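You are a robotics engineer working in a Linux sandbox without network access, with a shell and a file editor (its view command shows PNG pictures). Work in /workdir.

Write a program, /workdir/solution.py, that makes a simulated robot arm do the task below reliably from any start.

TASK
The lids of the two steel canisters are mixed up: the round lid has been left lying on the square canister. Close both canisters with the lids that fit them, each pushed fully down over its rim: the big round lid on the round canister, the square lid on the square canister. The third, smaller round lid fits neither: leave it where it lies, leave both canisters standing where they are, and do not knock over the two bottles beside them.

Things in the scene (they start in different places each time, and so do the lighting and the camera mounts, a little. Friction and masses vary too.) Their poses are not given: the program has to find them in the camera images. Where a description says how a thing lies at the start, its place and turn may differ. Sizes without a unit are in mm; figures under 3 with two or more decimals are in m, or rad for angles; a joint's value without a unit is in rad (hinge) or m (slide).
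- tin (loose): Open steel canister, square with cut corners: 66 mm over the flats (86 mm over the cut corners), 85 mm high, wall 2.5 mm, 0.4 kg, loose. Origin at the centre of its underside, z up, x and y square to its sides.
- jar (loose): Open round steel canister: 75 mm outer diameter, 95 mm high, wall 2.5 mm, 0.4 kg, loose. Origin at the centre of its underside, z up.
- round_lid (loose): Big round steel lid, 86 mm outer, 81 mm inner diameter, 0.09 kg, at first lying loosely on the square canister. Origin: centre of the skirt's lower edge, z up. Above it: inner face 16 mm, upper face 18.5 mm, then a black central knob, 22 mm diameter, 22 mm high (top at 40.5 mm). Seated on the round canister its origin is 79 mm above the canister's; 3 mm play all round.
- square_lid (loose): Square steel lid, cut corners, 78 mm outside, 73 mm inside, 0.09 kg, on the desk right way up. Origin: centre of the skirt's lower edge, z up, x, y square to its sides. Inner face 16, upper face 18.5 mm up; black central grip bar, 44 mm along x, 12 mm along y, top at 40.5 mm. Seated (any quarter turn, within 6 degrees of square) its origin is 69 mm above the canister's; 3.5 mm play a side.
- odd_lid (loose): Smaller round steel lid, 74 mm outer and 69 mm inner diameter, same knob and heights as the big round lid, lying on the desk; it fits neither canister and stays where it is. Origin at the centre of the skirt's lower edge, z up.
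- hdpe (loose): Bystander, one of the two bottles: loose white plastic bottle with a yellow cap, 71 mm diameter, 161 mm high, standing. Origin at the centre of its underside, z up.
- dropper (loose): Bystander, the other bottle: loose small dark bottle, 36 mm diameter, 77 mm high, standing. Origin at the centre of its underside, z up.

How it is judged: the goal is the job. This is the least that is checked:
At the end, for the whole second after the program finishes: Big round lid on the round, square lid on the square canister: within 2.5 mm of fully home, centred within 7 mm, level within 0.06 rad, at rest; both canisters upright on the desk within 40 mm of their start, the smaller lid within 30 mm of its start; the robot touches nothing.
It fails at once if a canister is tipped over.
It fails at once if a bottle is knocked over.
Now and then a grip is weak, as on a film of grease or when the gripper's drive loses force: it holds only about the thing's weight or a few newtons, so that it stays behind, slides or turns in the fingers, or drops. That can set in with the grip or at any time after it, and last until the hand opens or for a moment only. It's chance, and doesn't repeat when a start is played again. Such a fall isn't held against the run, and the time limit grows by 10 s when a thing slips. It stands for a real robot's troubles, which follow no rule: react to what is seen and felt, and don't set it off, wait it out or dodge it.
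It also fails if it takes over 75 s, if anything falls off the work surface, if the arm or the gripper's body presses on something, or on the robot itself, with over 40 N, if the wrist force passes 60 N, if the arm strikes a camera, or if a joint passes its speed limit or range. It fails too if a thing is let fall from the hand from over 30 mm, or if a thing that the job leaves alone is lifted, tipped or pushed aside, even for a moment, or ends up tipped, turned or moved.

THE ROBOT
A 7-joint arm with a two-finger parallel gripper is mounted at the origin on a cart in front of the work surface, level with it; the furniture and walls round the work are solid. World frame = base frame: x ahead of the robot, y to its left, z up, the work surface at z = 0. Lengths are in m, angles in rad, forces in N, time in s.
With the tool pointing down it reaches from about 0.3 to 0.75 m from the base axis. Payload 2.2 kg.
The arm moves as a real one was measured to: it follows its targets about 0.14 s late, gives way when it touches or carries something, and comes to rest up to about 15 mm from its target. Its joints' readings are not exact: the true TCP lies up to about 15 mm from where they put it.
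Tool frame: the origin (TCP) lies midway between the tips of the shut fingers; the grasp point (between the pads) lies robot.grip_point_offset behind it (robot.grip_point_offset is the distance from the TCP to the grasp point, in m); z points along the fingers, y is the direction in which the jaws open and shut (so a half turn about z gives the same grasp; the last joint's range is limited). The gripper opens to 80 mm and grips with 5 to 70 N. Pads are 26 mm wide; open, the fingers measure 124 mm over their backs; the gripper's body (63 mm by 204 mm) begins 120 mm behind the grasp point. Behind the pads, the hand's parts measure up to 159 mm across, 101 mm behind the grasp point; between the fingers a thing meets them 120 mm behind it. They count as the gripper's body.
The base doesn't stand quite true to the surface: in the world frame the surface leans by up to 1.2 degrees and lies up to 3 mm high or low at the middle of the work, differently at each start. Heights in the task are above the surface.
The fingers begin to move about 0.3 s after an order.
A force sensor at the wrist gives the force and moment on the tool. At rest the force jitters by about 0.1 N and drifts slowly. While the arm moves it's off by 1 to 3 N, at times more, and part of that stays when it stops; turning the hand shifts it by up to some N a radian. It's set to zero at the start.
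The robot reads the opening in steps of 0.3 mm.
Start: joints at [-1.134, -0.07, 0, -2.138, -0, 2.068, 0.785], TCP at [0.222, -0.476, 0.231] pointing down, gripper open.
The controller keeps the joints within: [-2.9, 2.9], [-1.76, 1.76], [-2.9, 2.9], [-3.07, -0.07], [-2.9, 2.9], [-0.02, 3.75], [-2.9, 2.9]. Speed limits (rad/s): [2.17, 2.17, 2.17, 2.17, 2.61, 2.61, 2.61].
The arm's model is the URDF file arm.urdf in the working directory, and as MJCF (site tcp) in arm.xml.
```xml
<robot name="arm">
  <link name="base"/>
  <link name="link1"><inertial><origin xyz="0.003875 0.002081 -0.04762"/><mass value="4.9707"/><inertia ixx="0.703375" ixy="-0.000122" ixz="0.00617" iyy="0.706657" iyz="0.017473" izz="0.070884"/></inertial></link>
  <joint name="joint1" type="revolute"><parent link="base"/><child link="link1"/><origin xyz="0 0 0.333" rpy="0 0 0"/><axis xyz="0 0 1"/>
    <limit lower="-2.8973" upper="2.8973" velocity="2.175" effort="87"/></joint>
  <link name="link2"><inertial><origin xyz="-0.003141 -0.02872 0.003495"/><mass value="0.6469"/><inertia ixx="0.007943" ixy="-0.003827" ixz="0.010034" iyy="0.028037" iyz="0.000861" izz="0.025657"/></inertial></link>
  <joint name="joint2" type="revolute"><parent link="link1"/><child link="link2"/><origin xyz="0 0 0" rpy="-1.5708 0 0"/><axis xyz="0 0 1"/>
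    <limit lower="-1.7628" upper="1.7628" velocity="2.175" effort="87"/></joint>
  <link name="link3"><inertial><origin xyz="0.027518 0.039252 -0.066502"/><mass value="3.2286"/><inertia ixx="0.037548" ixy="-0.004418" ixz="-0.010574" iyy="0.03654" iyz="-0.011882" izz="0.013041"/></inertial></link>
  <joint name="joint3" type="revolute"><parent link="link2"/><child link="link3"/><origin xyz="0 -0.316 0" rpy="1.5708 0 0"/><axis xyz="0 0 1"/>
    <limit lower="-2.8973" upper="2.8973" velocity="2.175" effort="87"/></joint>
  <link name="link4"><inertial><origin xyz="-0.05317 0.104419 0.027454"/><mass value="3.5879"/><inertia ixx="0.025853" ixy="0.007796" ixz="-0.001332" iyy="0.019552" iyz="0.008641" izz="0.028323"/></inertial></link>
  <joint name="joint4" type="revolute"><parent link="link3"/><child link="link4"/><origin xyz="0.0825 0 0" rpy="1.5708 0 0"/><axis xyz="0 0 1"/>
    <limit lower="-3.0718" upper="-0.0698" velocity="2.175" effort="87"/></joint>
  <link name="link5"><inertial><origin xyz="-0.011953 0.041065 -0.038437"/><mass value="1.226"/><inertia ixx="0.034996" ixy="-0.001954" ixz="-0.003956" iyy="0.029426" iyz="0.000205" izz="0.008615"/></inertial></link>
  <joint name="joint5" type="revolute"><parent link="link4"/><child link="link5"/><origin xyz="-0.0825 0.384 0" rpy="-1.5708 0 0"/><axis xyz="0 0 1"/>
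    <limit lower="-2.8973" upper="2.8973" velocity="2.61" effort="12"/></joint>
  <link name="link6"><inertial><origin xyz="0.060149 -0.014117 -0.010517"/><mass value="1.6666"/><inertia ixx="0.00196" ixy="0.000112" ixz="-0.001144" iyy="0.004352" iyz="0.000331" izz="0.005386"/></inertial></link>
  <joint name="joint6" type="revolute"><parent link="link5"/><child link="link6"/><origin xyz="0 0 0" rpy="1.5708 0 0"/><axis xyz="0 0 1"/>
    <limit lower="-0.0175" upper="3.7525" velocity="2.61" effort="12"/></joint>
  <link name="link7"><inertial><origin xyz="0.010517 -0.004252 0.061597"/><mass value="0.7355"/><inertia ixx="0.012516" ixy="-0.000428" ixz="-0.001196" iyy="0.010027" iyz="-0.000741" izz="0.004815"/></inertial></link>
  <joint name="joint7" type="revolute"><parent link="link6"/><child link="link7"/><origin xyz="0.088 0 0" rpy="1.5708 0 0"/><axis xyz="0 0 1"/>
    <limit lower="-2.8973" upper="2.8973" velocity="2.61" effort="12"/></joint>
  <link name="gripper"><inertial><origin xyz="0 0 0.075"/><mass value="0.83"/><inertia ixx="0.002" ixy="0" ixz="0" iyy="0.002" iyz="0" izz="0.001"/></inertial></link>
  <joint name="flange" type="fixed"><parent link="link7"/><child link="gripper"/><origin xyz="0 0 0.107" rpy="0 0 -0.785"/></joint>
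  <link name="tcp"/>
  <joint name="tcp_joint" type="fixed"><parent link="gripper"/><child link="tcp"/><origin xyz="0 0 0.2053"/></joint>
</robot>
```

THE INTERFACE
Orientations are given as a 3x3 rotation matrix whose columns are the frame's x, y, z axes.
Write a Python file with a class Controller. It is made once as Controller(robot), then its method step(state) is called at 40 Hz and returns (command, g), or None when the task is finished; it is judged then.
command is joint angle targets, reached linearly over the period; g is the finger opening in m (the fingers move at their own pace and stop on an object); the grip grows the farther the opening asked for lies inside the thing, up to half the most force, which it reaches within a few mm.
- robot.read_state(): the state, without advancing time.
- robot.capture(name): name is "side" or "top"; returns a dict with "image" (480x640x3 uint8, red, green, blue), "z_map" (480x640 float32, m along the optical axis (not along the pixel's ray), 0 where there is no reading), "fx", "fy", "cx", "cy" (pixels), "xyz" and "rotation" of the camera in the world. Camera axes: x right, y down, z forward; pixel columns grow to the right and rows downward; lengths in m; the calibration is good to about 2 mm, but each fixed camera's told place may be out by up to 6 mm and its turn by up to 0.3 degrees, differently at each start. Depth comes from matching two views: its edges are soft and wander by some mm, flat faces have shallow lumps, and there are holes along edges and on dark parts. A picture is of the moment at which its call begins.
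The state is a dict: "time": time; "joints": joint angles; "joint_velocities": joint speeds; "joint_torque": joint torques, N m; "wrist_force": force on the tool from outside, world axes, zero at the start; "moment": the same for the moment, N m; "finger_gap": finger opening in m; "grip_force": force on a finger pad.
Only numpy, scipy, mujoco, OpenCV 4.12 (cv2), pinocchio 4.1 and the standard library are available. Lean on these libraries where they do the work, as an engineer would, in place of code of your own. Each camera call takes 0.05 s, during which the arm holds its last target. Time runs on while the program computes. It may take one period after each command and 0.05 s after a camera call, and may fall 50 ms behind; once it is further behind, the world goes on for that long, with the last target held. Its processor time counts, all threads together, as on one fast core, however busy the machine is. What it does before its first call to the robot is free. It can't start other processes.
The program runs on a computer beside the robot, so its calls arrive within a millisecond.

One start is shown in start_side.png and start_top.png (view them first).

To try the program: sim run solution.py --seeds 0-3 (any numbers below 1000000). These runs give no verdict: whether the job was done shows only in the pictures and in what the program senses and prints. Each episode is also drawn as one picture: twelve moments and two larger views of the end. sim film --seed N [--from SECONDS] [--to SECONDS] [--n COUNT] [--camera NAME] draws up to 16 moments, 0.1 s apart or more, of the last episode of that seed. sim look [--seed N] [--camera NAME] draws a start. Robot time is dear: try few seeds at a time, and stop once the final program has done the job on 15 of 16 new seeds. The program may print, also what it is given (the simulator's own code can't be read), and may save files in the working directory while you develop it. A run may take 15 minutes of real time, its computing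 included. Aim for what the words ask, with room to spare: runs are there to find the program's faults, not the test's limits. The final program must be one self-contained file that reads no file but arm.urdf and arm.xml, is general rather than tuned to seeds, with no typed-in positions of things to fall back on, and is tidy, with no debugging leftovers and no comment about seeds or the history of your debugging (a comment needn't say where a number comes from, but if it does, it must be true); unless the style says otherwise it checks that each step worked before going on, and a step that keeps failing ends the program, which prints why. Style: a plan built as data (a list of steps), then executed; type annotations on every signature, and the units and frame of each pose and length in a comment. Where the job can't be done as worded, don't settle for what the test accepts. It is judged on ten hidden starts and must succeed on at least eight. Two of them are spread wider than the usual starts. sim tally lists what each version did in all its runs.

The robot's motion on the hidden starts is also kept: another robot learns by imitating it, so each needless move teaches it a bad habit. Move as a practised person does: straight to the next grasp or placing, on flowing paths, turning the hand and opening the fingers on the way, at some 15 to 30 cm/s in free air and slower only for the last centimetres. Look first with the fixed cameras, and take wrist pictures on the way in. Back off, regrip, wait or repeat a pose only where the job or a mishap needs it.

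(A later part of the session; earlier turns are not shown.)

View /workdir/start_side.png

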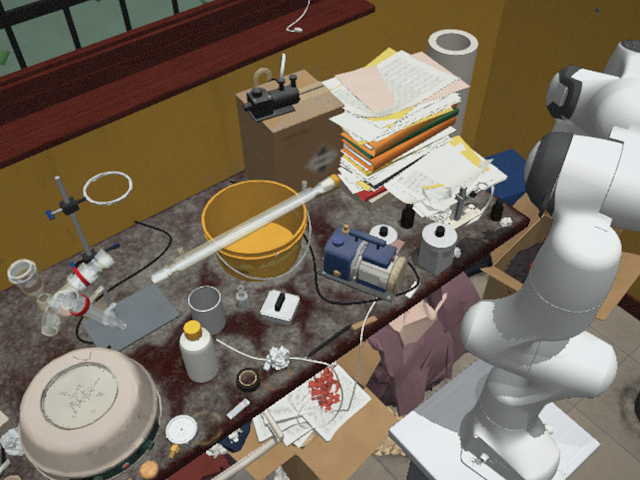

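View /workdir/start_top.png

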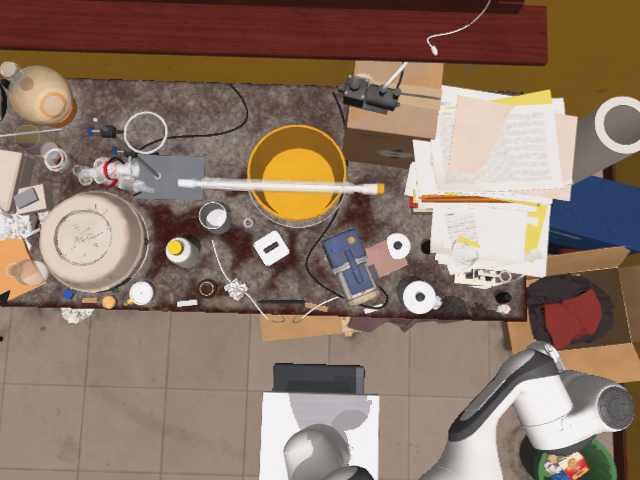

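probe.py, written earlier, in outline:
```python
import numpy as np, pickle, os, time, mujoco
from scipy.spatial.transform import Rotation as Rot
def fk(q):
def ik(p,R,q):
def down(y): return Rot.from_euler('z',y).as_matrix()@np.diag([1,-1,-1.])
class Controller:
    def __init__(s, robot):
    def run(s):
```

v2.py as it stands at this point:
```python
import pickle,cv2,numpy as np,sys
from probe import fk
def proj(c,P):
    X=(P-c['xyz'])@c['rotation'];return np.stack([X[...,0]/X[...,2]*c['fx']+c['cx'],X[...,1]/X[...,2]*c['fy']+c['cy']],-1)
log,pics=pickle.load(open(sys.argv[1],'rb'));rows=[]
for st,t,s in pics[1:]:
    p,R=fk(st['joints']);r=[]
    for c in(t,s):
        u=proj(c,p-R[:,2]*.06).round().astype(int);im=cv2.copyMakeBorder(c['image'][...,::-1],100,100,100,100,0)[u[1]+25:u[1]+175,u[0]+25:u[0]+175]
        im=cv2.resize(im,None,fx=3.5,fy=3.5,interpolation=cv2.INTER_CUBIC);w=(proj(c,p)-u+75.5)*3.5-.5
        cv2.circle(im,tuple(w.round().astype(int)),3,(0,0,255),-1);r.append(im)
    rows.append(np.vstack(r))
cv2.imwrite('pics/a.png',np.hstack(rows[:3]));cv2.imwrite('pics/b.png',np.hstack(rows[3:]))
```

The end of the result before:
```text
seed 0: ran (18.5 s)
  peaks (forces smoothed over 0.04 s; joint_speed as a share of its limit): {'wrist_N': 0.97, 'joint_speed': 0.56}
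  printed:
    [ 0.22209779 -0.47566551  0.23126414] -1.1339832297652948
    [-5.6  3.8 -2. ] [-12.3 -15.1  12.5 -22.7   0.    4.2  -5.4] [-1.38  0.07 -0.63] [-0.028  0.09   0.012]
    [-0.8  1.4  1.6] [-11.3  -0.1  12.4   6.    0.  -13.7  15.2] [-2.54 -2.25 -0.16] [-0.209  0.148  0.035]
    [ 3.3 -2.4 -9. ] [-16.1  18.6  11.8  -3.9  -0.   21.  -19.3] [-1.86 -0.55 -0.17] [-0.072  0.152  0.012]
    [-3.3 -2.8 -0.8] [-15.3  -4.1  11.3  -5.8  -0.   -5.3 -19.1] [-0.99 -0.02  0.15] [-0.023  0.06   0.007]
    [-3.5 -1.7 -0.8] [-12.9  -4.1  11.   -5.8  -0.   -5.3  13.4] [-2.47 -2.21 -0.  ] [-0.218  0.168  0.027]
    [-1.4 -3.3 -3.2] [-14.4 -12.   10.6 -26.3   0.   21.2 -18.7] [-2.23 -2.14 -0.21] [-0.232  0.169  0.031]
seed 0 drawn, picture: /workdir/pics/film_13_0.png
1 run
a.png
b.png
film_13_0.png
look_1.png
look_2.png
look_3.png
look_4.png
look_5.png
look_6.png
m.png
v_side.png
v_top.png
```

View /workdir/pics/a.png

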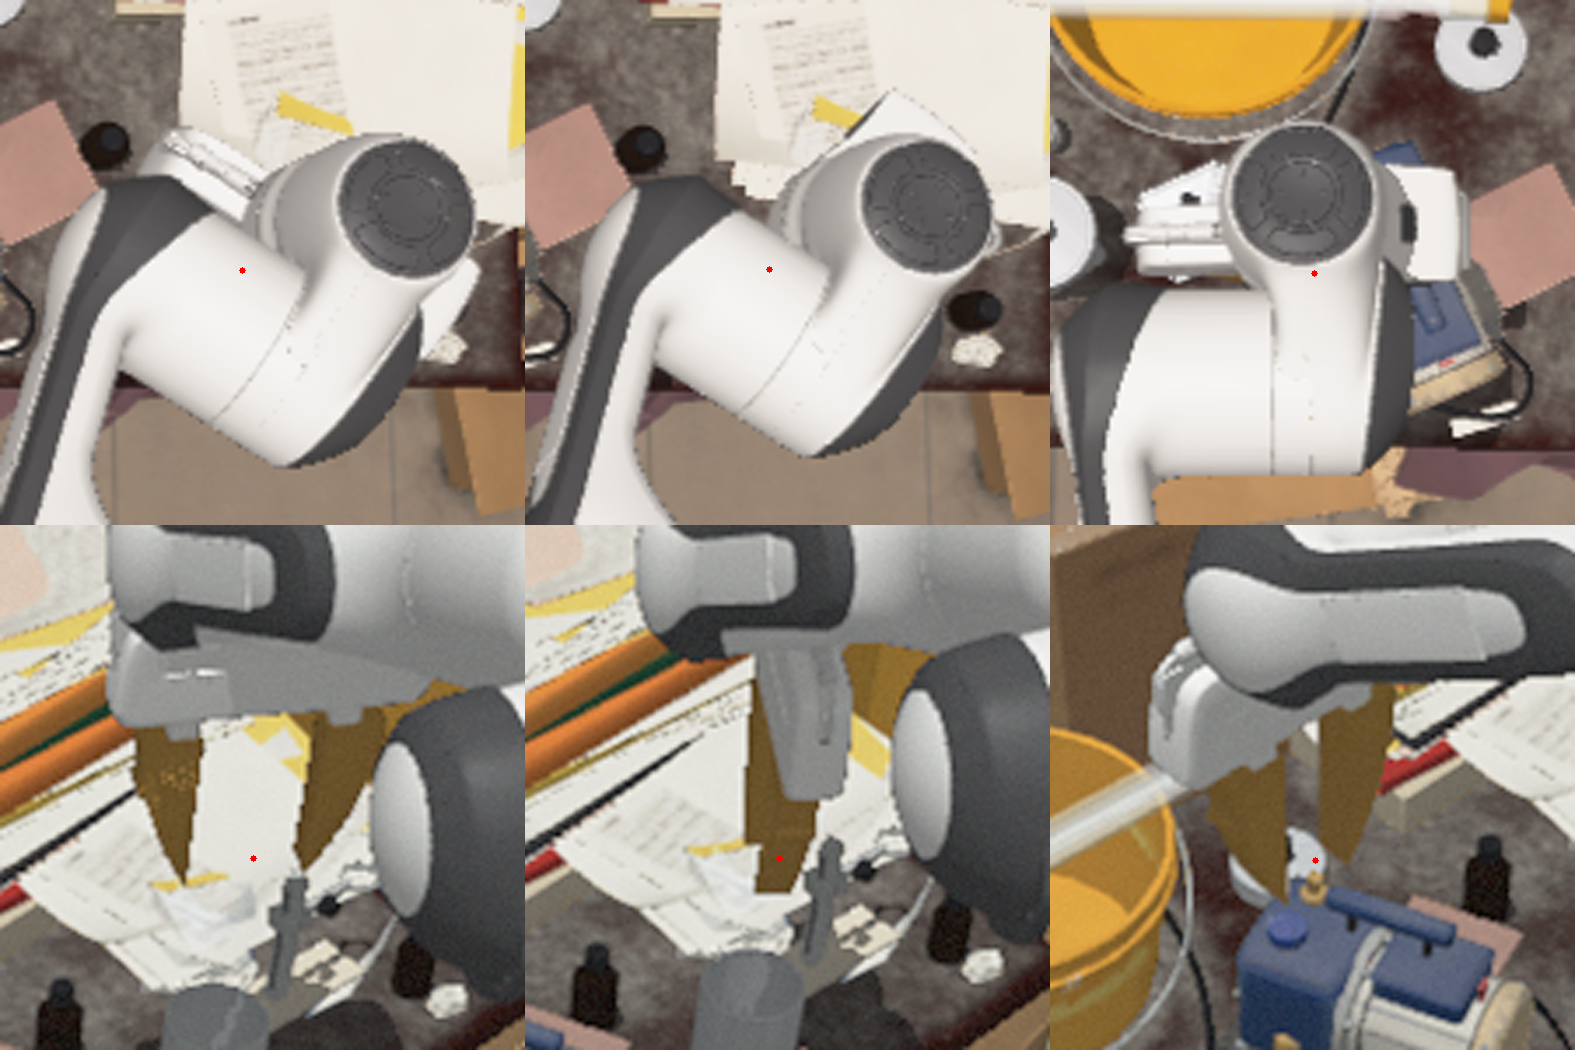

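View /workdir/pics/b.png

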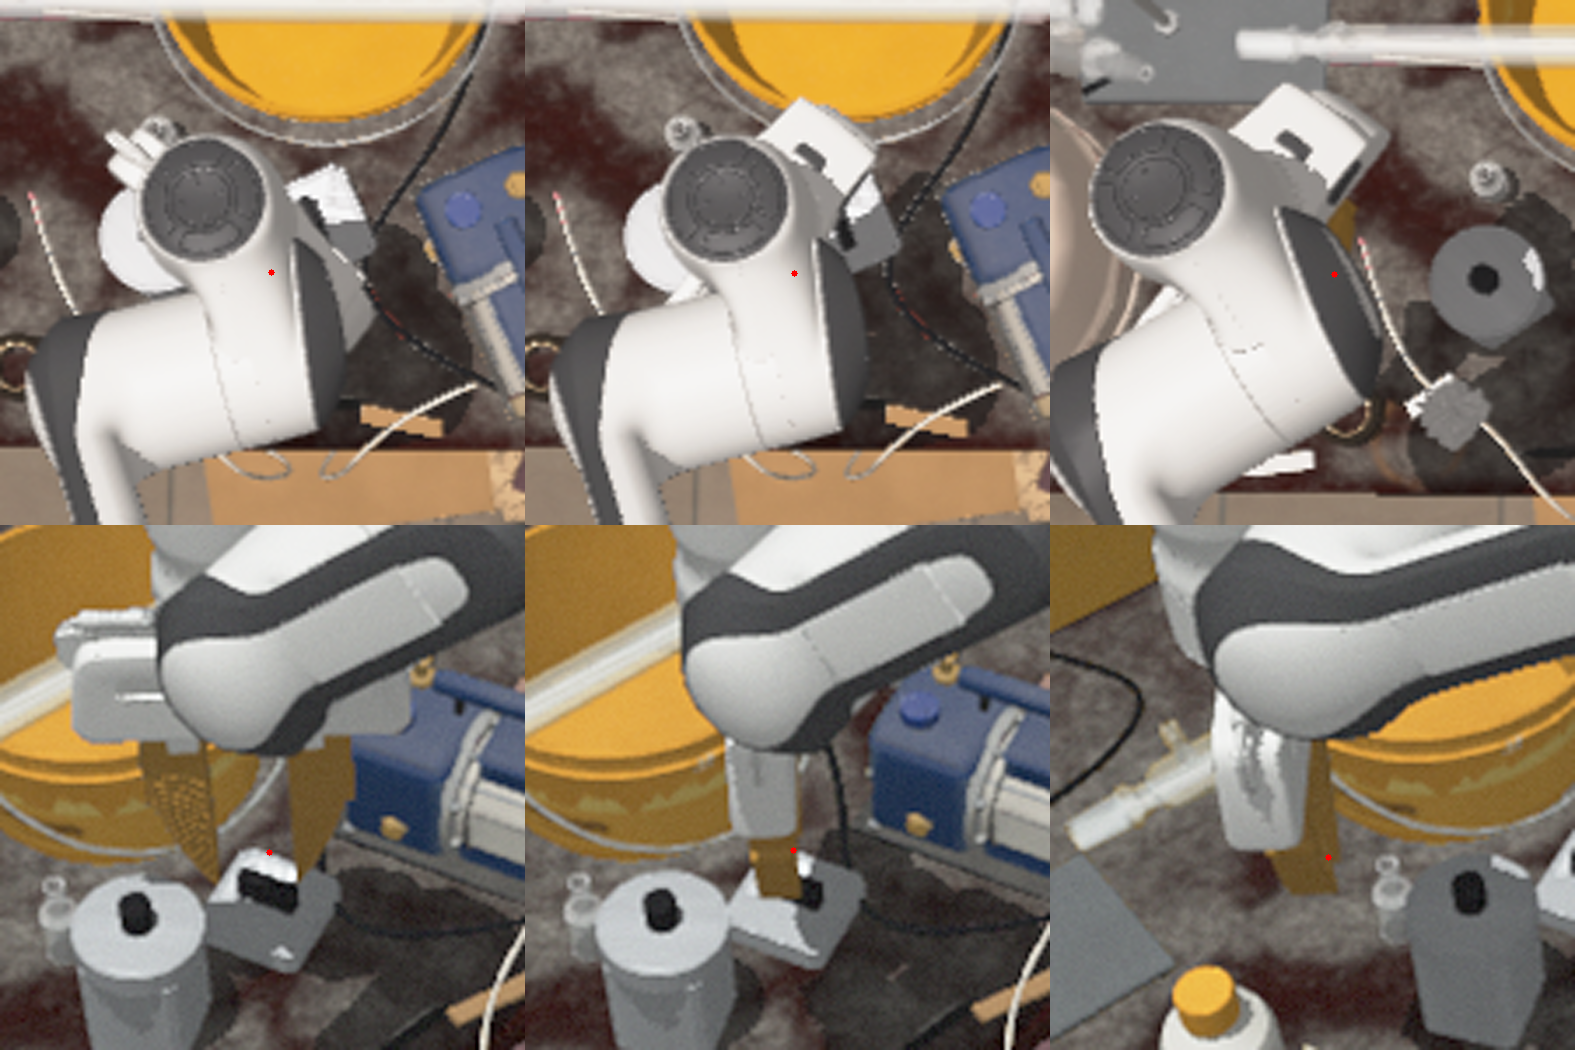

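```bash
cd /workdir; python -c "import matplotlib" ; cat > plot.py <<'E'
import numpy as np,cv2
def plot(rows,t,fn,W=1500,H=170):
    ims=[]
    for name,Y in rows:
        Y=np.asarray(Y,float).reshape(len(t),-1);im=np.full((H,W,3),255,np.uint8);lo,hi=np.nanmin(Y),np.nanmax(Y)+1e-9
        X=((t-t[0])/(t[-1]-t[0])*(W-1));f=lambda y:(H-5-(y-lo)/(hi-lo)*(H-10))
        for s in range(int(t[0])+1,int(t[-1])+1):
            x=int((s-t[0])/(t[-1]-t[0])*(W-1));cv2.line(im,(x,0),(x,H),(230,230,230));cv2.putText(im,str(s),(x,H-3),0,.35,(90,90,90))
        cv2.line(im,(0,int(f(0))),(W,int(f(0))),(180,180,180))
        for k in range(Y.shape[1]):cv2.polylines(im,[np.c_[X,f(Y[:,k])].astype(np.int32)],False,[(0,0,255),(0,150,0),(255,0,0),(0,0,0)][k%4],1,cv2.LINE_AA)
        cv2.putText(im,f'{name} [{lo:.3f},{hi:.3f}]',(5,14),0,.5,(0,0,0));im[-1]=0;ims.append(im)
    cv2.imwrite(fn,np.vstack(ims))
E
cat > id.py <<'E'
import pickle,numpy as np,mujoco
from probe import *
from plot import plot
log,_=pickle.load(open('data/p0.pkl','rb'))
t=np.array([s['time'] for s,c in log]);g=lambda k:np.array([s[k] for s,c in log])
q,v,tau=g('joints'),g('joint_velocities'),g('joint_torque');c=np.array([c[0] for s,c in log]);c=np.vstack([c[:1],c[:-1]])
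G=[]
for a in q:
    D.qpos[:]=a;D.qvel[:]=0;mujoco.mj_forward(M,D);G.append(D.qfrc_bias.copy())
G=np.array(G)
plot([(f'j{j+1} err, .1v, tau/100',np.c_[c[:,j]-q[:,j],.1*v[:,j],(tau-G)[:,j]/100]) for j in range(7)]+[('F',g('wrist_force')),('M',g('moment'))],t,'pics/a.png')
E
python id.py
```

View /workdir/pics/a.png

```text
Traceback (most recent call last):
  File "<string>", line 1, in <module>
    import matplotlib
ModuleNotFoundError: No module named 'matplotlib'
```

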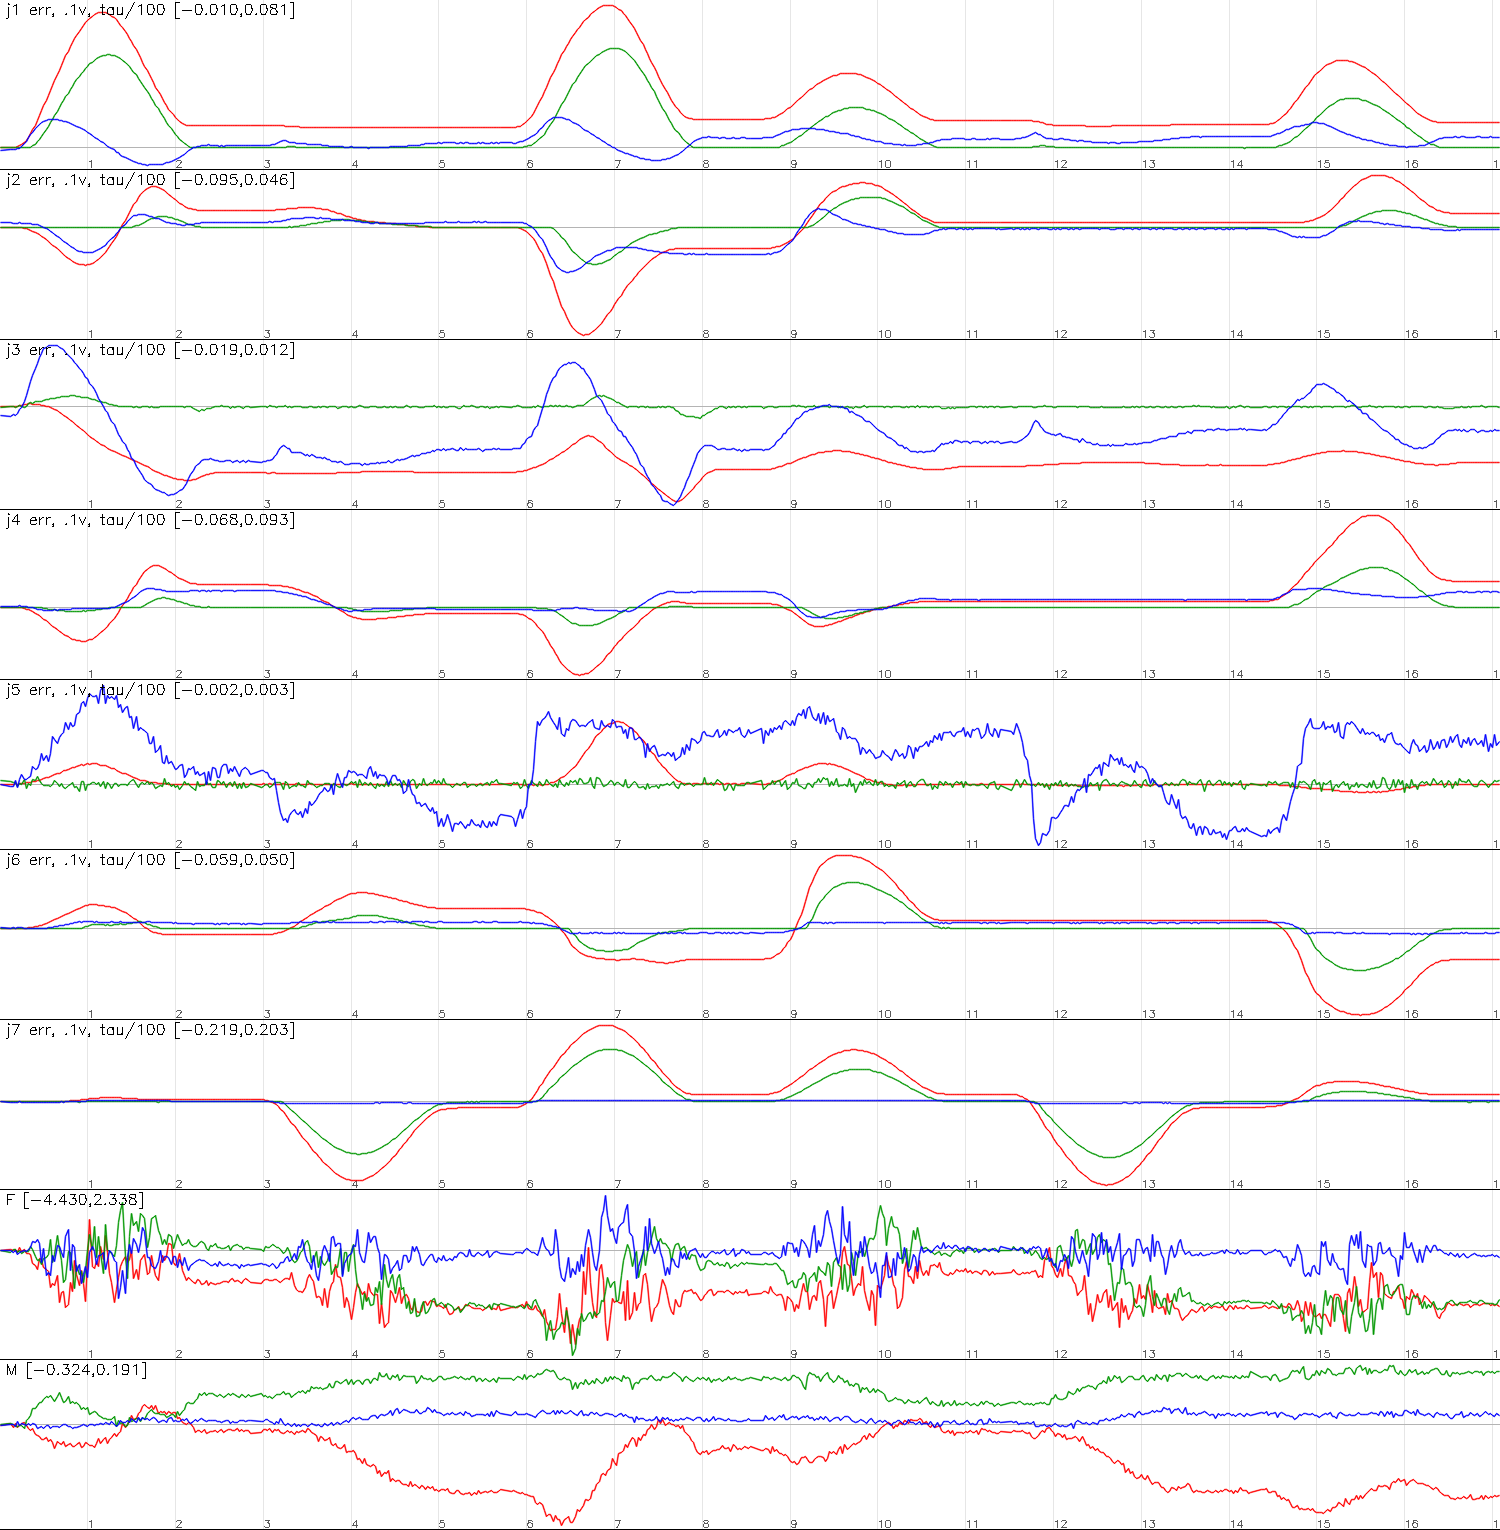

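```bash
cd /workdir; cat >> id.py <<'E'
from scipy.signal import savgol_filter as sg
e=c-q;A=[];Js=[]
for i,a in enumerate(q):
    fk(a);J=np.zeros((6,7));mujoco.mj_jacSite(M,D,J[:3],J[3:],0);Js.append(J)
for back in (0,.1,.2053):
 for dl in (0,.5,1):
  A=[];cc=c*(1-dl)+np.vstack([c[:1],c[:-1]])*dl;e=cc-q
  for i,a in enumerate(q):
    p,R=fk(a);J=np.zeros((6,7));mujoco.mj_jac(M,D,J[:3],J[3:],p-R[:,2]*back,M.nbody-1)
    A.append(np.c_[np.diag(e[i]),J[:3].T@J[:3]@e[i],J[3:].T@J[3:]@e[i],-np.diag(v[i]),-J[:3].T@J[:3]@v[i],-J[3:].T@J[3:]@v[i],np.eye(7)])
  A=np.vstack(A);x,*_=np.linalg.lstsq(A,(tau-G).ravel(),rcond=None);print(back,dl,x.round(2),(A@x-(tau-G).ravel()).reshape(-1,7).std(0).round(3))
acc=sg(v,7,2,deriv=1,delta=.025,axis=0);ID=[]
for i in range(len(q)):
    D.qpos[:]=q[i];D.qvel[:]=v[i];D.qacc[:]=acc[i];mujoco.mj_inverse(M,D);ID.append(D.qfrc_inverse.copy())
r=tau-np.array(ID)
for j in range(7):
    m=abs(v[:,j])>.015
    if m.sum()>5:print(j+1,[np.round(r[m&(s*v[:,j]>0),j].mean(),2) for s in(1,-1)],r[m,j].std().round(2))
E
python id.py 2>/dev/null
```

```text
0 0 [ 4.7660e+01  5.1510e+01  7.7520e+01  1.5260e+01 -6.9370e+01  2.3340e+01
  1.1980e+01  2.7545e+02  9.2300e+00  7.0600e+00  8.6500e+00  5.0900e+00
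  3.8700e+00  8.6000e+00  2.5200e+00  1.5000e+00  3.0120e+01  1.4400e+00
 -3.5000e-01  7.0000e-02  4.0000e-02  1.2000e-01 -6.0000e-02 -4.0000e-02
 -1.0000e-02] [0.074 0.212 0.091 0.269 0.114 0.242 0.073]
0 0.5 [ 5.3700e+01  5.2440e+01  8.0960e+01  1.4210e+01 -6.5780e+01  2.3430e+01
  1.2750e+01  2.9015e+02  1.0430e+01  7.0900e+00  8.3900e+00  4.1000e+00
  3.5100e+00  6.6400e+00  2.2800e+00  1.4700e+00  2.8600e+01  1.4900e+00
 -4.3000e-01  1.0000e-01  8.0000e-02  1.0000e-01 -6.0000e-02 -6.0000e-02
 -1.0000e-02] [0.089 0.194 0.092 0.266 0.105 0.256 0.042]
0 1 [ 5.8300e+01  5.3220e+01  8.4860e+01  1.2990e+01 -6.1440e+01  2.3470e+01
  1.2950e+01  3.0435e+02  1.1570e+01  6.8300e+00  8.0800e+00  2.7600e+00
  3.1300e+00  4.2600e+00  2.0300e+00  1.3500e+00  2.6720e+01  1.5100e+00
 -4.9000e-01  1.2000e-01  1.3000e-01  8.0000e-02 -7.0000e-02 -7.0000e-02
 -2.0000e-02] [0.121 0.183 0.101 0.266 0.097 0.27  0.023]
0.1 0 [ 3.1000e+01  4.1360e+01  5.8410e+01  1.7180e+01 -2.1910e+01  2.5670e+01
  1.0310e+01  3.3846e+02  1.1300e+01  5.0700e+00  7.6900e+00  4.9000e+00
  4.5700e+00  7.1100e+00  2.7800e+00  1.2600e+00  3.7650e+01  1.7500e+00
 -1.6000e-01  1.0000e-01 -2.0000e-01  1.2000e-01 -4.0000e-02 -1.0000e-02
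 -1.0000e-02] [0.044 0.159 0.065 0.148 0.079 0.168 0.068]
0.1 0.5 [ 3.736e+01  4.173e+01  6.251e+01  1.616e+01 -2.150e+01  2.587e+01
  1.084e+01  3.580e+02  1.278e+01  5.330e+00  7.510e+00  3.890e+00
  4.220e+00  4.990e+00  2.520e+00  1.220e+00  3.594e+01  1.810e+00
 -2.500e-01  1.300e-01 -1.500e-01  9.000e-02 -4.000e-02 -2.000e-02
 -2.000e-02] [0.039 0.134 0.053 0.134 0.072 0.179 0.036]
0.1 1 [ 4.3020e+01  4.1960e+01  6.7250e+01  1.4910e+01 -2.0450e+01  2.6030e+01
  1.0800e+01  3.7733e+02  1.4180e+01  5.3500e+00  7.2800e+00  2.4400e+00
  3.8300e+00  2.4600e+00  2.2500e+00  1.0900e+00  3.3790e+01  1.8300e+00
 -3.2000e-01  1.5000e-01 -1.0000e-01  7.0000e-02 -4.0000e-02 -3.0000e-02
 -2.0000e-02] [0.065 0.12  0.054 0.127 0.066 0.191 0.017]
0.2053 0 [ 2.1790e+01  2.8080e+01  4.6200e+01  2.4730e+01  3.5220e+01  2.5390e+01
  9.5400e+00  3.7157e+02  1.2270e+01  3.9900e+00  6.1800e+00  5.3500e+00
  6.0300e+00  2.1500e+00  2.6600e+00  1.1500e+00  4.1420e+01  1.8900e+00
 -6.0000e-02  9.0000e-02 -3.5000e-01  1.3000e-01  1.0000e-02  4.0000e-02
 -1.0000e-02] [0.056 0.15  0.069 0.073 0.028 0.029 0.067]
0.2053 0.5 [ 2.8420e+01  2.7650e+01  5.0670e+01  2.4150e+01  3.0580e+01  2.5550e+01
  9.9600e+00  3.9349e+02  1.3850e+01  4.3800e+00  6.0600e+00  4.3900e+00
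  5.6800e+00  1.2000e-01  2.3900e+00  1.1000e+00  3.9570e+01  1.9600e+00
 -1.5000e-01  1.2000e-01 -3.0000e-01  1.1000e-01  1.0000e-02  3.0000e-02
 -2.0000e-02] [0.039 0.127 0.05  0.047 0.018 0.021 0.034]
0.2053 1 [ 3.4760e+01  2.7070e+01  5.5860e+01  2.3310e+01  2.6190e+01  2.5670e+01
  9.8200e+00  4.1543e+02  1.5370e+01  4.5800e+00  5.9100e+00  2.9400e+00
  5.2800e+00 -2.2500e+00  2.1100e+00  9.7000e-01  3.7270e+01  1.9800e+00
 -2.3000e-01  1.5000e-01 -2.4000e-01  9.0000e-02  0.0000e+00  2.0000e-02
 -2.0000e-02] [0.051 0.117 0.043 0.042 0.016 0.019 0.016]
1 [np.float64(0.45), np.float64(nan)] 0.21
2 [np.float64(0.32), np.float64(-2.44)] 1.18
3 [np.float64(-0.02), np.float64(-0.88)] 0.4
4 [np.float64(1.49), np.float64(-0.23)] 0.86
6 [np.float64(0.42), np.float64(-0.31)] 0.36
7 [np.float64(0.38), np.float64(-0.35)] 0.36
```

View /workdir/pics/film_13_0.png

```bash
cd /workdir; sim film --seed 0 --camera x; cat > m.py <<'E'
import pickle,cv2,numpy as np
for cam,(x0,x1,y0,y1) in (('top',(130,490,155,320)),('side',(150,510,170,400))):
    I=[cv2.resize(pickle.load(open(f'data/s{i}.pkl','rb'))[cam][0]['image'][y0:y1,x0:x1,::-1],None,fx=1.6,fy=1.6,interpolation=cv2.INTER_CUBIC) for i in range(12)]
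    cv2.imwrite(f'pics/m_{cam}.png',np.vstack([np.hstack(I[i:i+3]) for i in range(0,12,3)]))
E
python m.py
```

View /workdir/pics/m_top.png

View /workdir/pics/m_side.png

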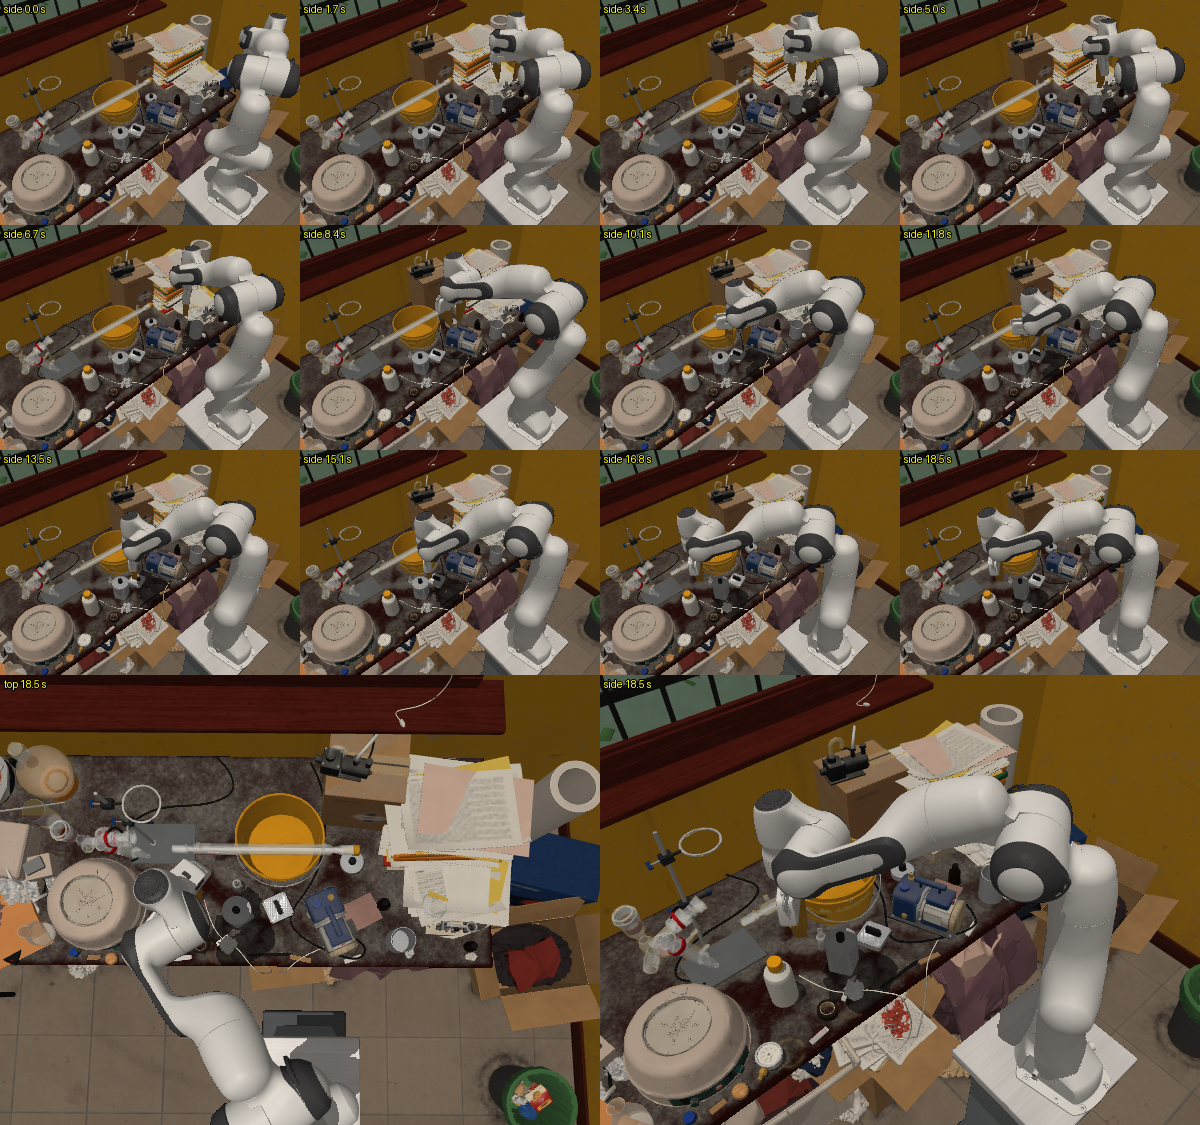

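```text
refused: cameras: side, top
```

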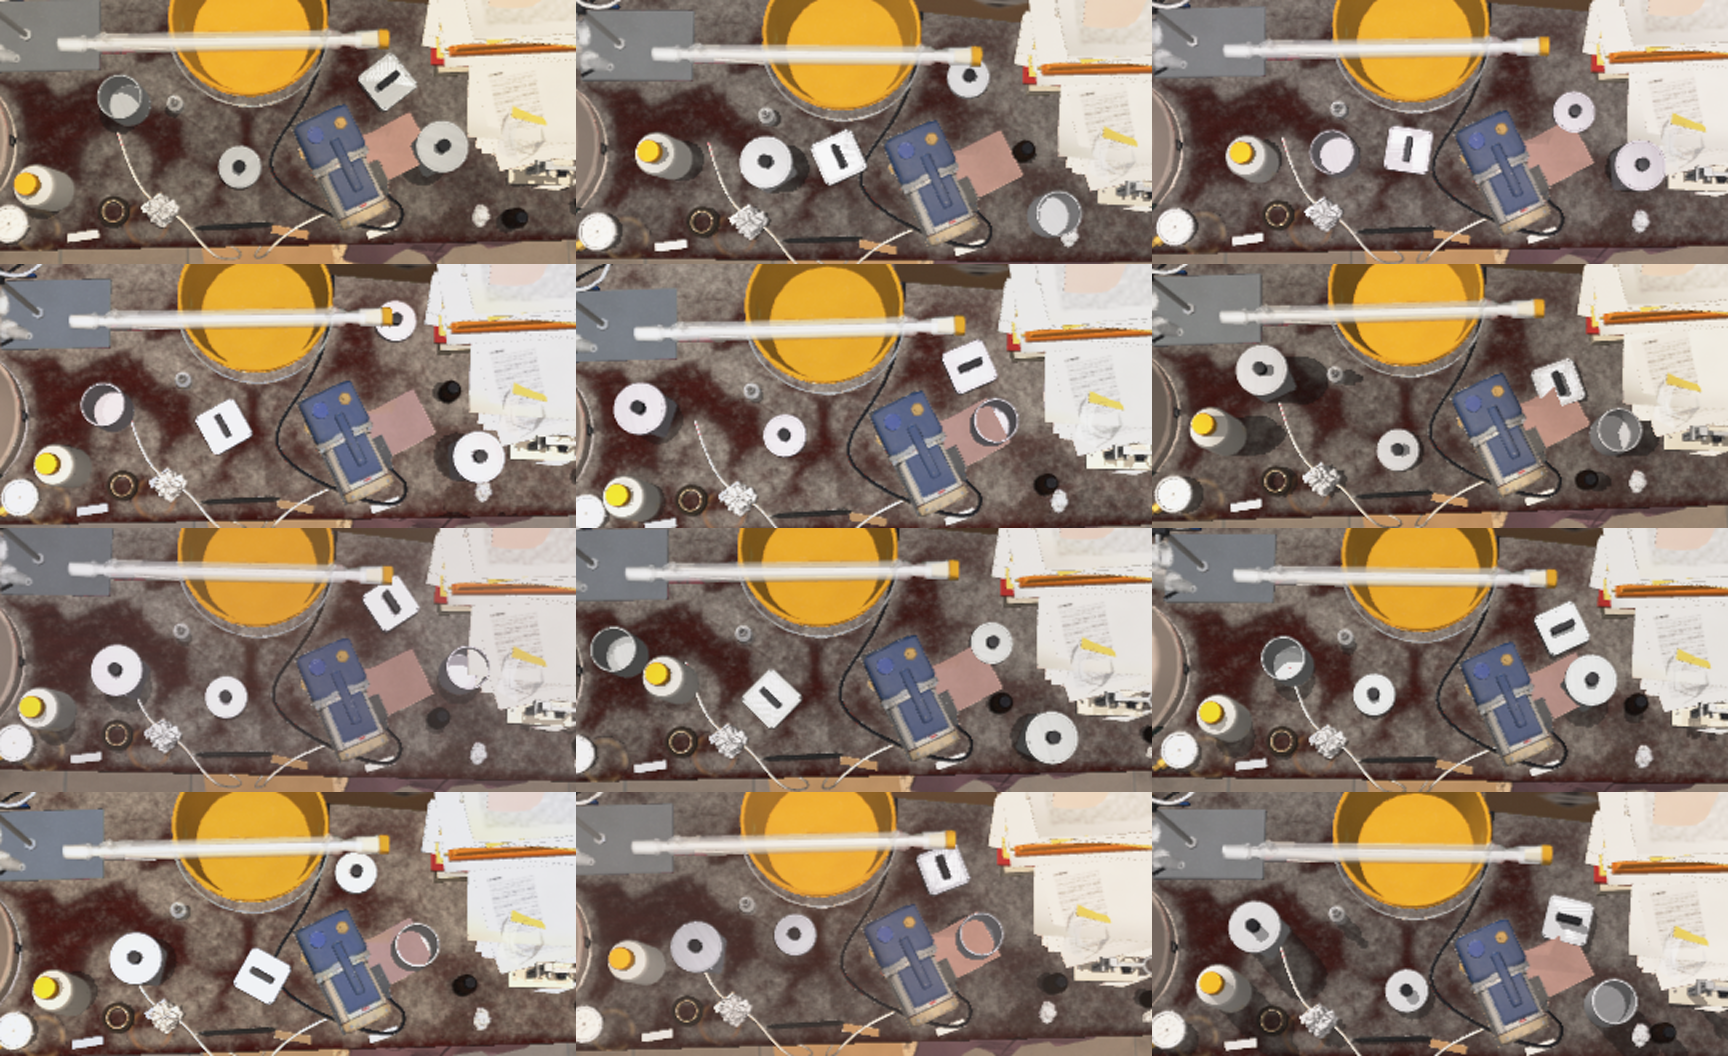

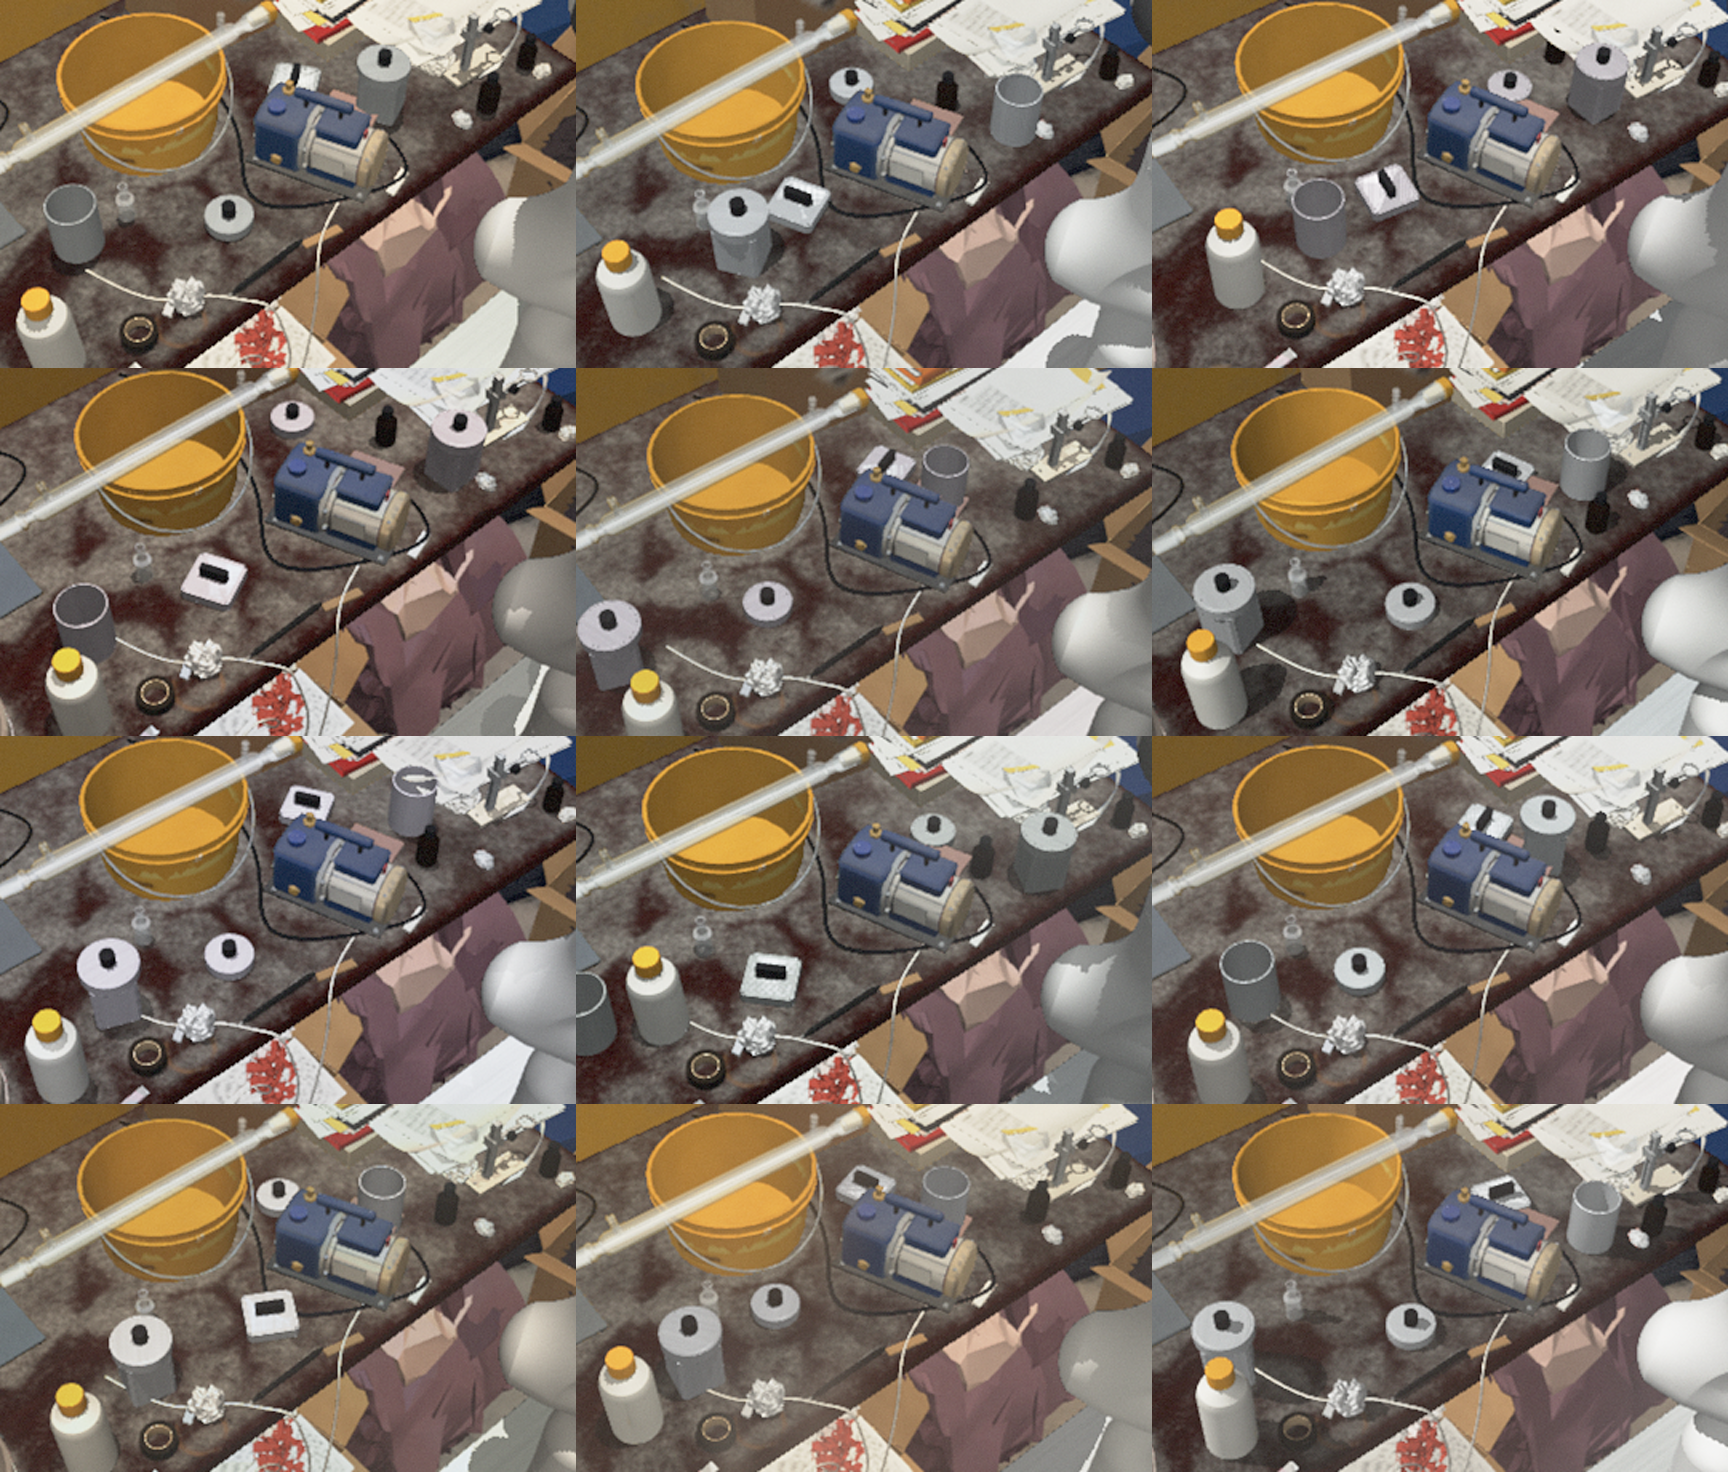

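```bash
cd /workdir; cat > osim.py <<'E'
import numpy as np,mujoco,pickle
from probe import fk,ik,down
KQ=np.array([40,30,50,25,35,25,10.]);DQ=np.array([4,6,5,5,3,2,1.]);KX=np.array([400]*3+[15.]*3);DX=np.array([37]*3+[2.]*3)
class Sim:
    def __init__(s,q,fr=(.5,1.3,.45,.9,.4,.37,.37),bias=(0,1.,.3,-.6,0,0,0),delay=.025):
        s.m=mujoco.MjModel.from_xml_path('arm.xml');s.m.opt.timestep=.001;s.m.dof_frictionloss[:]=fr;s.m.opt.noslip_iterations=5;s.d=mujoco.MjData(s.m);s.d.qpos[:]=q;mujoco.mj_forward(s.m,s.d)
        s.buf=[q.copy()]*int(delay*1000);s.last=q.copy();s.bias=np.array(bias)
    def step(s,c):
        J=np.zeros((6,7))
        for k in range(25):
            s.buf.append(s.last+(c-s.last)*(k+1)/25);u=s.buf.pop(0);mujoco.mj_jacSite(s.m,s.d,J[:3],J[3:],0)
            s.d.qfrc_applied[:]=(np.diag(KQ)+J.T*KX@J)@(u-s.d.qpos)-(np.diag(DQ)+J.T*DX@J)@s.d.qvel+s.d.qfrc_bias+s.bias
            mujoco.mj_step(s.m,s.d)
        s.last=c.copy();return s.d.qpos.copy(),s.d.qvel+np.random.randn(7)*.0015
if __name__=='__main__':
    log,_=pickle.load(open('data/p0.pkl','rb'));S=Sim(log[0][0]['joints']);E=[]
    for (st,c),(n,_) in zip(log,log[1:]):
        for _ in range(round((n['time']-st['time'])/.025)):q,v=S.step(c[0])
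        E.append(q-n['joints'])
    print('model rms mrad',(np.std(E,0)*1e3).round(1))
    import probe
    M,D=probe.M,probe.D
    def run(kp,kd,ki,ff,fe,delay=.025,fs=1):
        q=log[0][0]['joints'];S=Sim(q,np.array((.5,1.3,.45,.9,.4,.37,.37))*fs,delay=delay);p,R=fk(q);y=-1.134;Q=[q];fine=[0];r=q
        for P,Y,n,f in[((.5,.2,.2),0,130,0),((.5,.2,.14),0,40,0),((.503,.198,.11),0,40,1),((.503,.198,.11),0,15,1),((.5,.2,.25),0,45,0),((.45,-.3,.16),-1,100,0),((.45,-.303,.11),-1,55,1),((.447,-.303,.11),-1,20,1),((.447,-.303,.11),-1,30,1)]:
            P=np.array(P)
            for i in range(1,n+1):
                t=i/n;t=t*t*(3-2*t);r=ik(p+(P-p)*t,down(y+(Y-y)*t),r);Q.append(r);fine.append(f)
            p,y=P,Y
        Q=np.array(Q);V=np.gradient(Q,axis=0)/.025;A=np.gradient(V,axis=0)/.025;v=np.zeros(7);I=np.zeros(7);E=[];C=[];F=np.array((.5,1.3,.45,.9,.4,.37,.37))
        for i in range(len(Q)-2):
            a,B=fk(q);J=np.zeros((6,7));mujoco.mj_jacSite(M,D,J[:3],J[3:],0);mujoco.mj_crb(M,D);MM=np.zeros((7,7));mujoco.mj_fullM(M,MM,D.qM) if hasattr(D,'qM') else mujoco.mj_fullM(M,D,MM)
            K=np.diag(KQ)+J.T*KX@J;Dm=np.diag(DQ)+J.T*DX@J;e=Q[i]-q;I+=ki*e*.025
            c=Q[i+2]+kp*e+kd*(V[i]-v)+I+np.linalg.solve(K,Dm@V[i+2]+MM@A[i+2]+ff*F*np.tanh((V[i+2]+fe*e)/.02))
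            E.append(J@e);C.append(c);q,v=S.step(c)
        E=np.array(E)*1e3;f=np.array(fine[:-2])>0
        print(kp,kd,ki,ff,fe,delay,fs,'max',abs(E[:,:3]).max().round(1),'fine rms',np.sqrt((E[f]**2).mean(0)).round(2),'fine max',abs(E[f,:3]).max().round(1),'cmd jerk',(np.diff(C,2,axis=0).std()*1e3).round(2))
    for a in[(0,0,0,0,0),(0,0,3,.8,0),(1,0,4,.8,0),(1,.05,4,.8,3),(1.5,.08,6,.8,3),(2,.1,8,.8,3),(2,.1,8,0,0),(2,.1,8,.8,0),(3,.15,12,.7,2),(2,.1,8,.8,3,.045,.6),(2,.1,8,.8,3,.025,1.5),(1.5,.08,6,.8,3,.045,.6)]:run(*a)
E
python osim.py
```

```text
model rms mrad [1.5 2.7 1.8 2.6 0.7 5.1 1.8]
Traceback (most recent call last):
  File "/workdir/osim.py", line 38, in <module>
    for a in[(0,0,0,0,0),(0,0,3,.8,0),(1,0,4,.8,0),(1,.05,4,.8,3),(1.5,.08,6,.8,3),(2,.1,8,.8,3),(2,.1,8,0,0),(2,.1,8,.8,0),(3,.15,12,.7,2),(2,.1,8,.8,3,.045,.6),(2,.1,8,.8,3,.025,1.5),(1.5,.08,6,.8,3,.045,.6)]:run(*a)
                                                                                                                                                                                                                   ~~~^^^^
  File "/workdir/osim.py", line 32, in run
    a,B=fk(q);J=np.zeros((6,7));mujoco.mj_jacSite(M,D,J[:3],J[3:],0);mujoco.mj_crb(M,D);MM=np.zeros((7,7));mujoco.mj_fullM(M,MM,D.qM) if hasattr(D,'qM') else mujoco.mj_fullM(M,D,MM)
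                                                                                                           ~~~~~~~~~~~~~~~^^^^^^^^^^^
TypeError: mj_fullM(): incompatible function arguments. The following argument types are supported:
    1. (m: mujoco._structs.MjModel, d: mujoco._structs.MjData, dst: typing.Annotated[numpy.typing.NDArray[numpy.float64], "[m, n]", "flags.writeable", "flags.c_contiguous"]) -> None

Invoked with: <mujoco._structs.MjModel object at 0x7f0037d7aeb0>, array([[0., 0., 0., 0., 0., 0., 0.],
       [0., 0., 0., 0., 0., 0., 0.],
       [0., 0., 0., 0., 0., 0., 0.],
       [0., 0., 0., 0., 0., 0., 0.],
       [0., 0., 0., 0., 0., 0., 0.],
       [0., 0., 0., 0., 0., 0., 0.],
       [0., 0., 0., 0., 0., 0., 0.]]), array([0., 0., 0., 0., 0., 0., 0., 0., 0., 0., 0., 0., 0., 0., 0., 0., 0.,
       0., 0., 0., 0., 0., 0., 0., 0., 0., 0., 0.])
```

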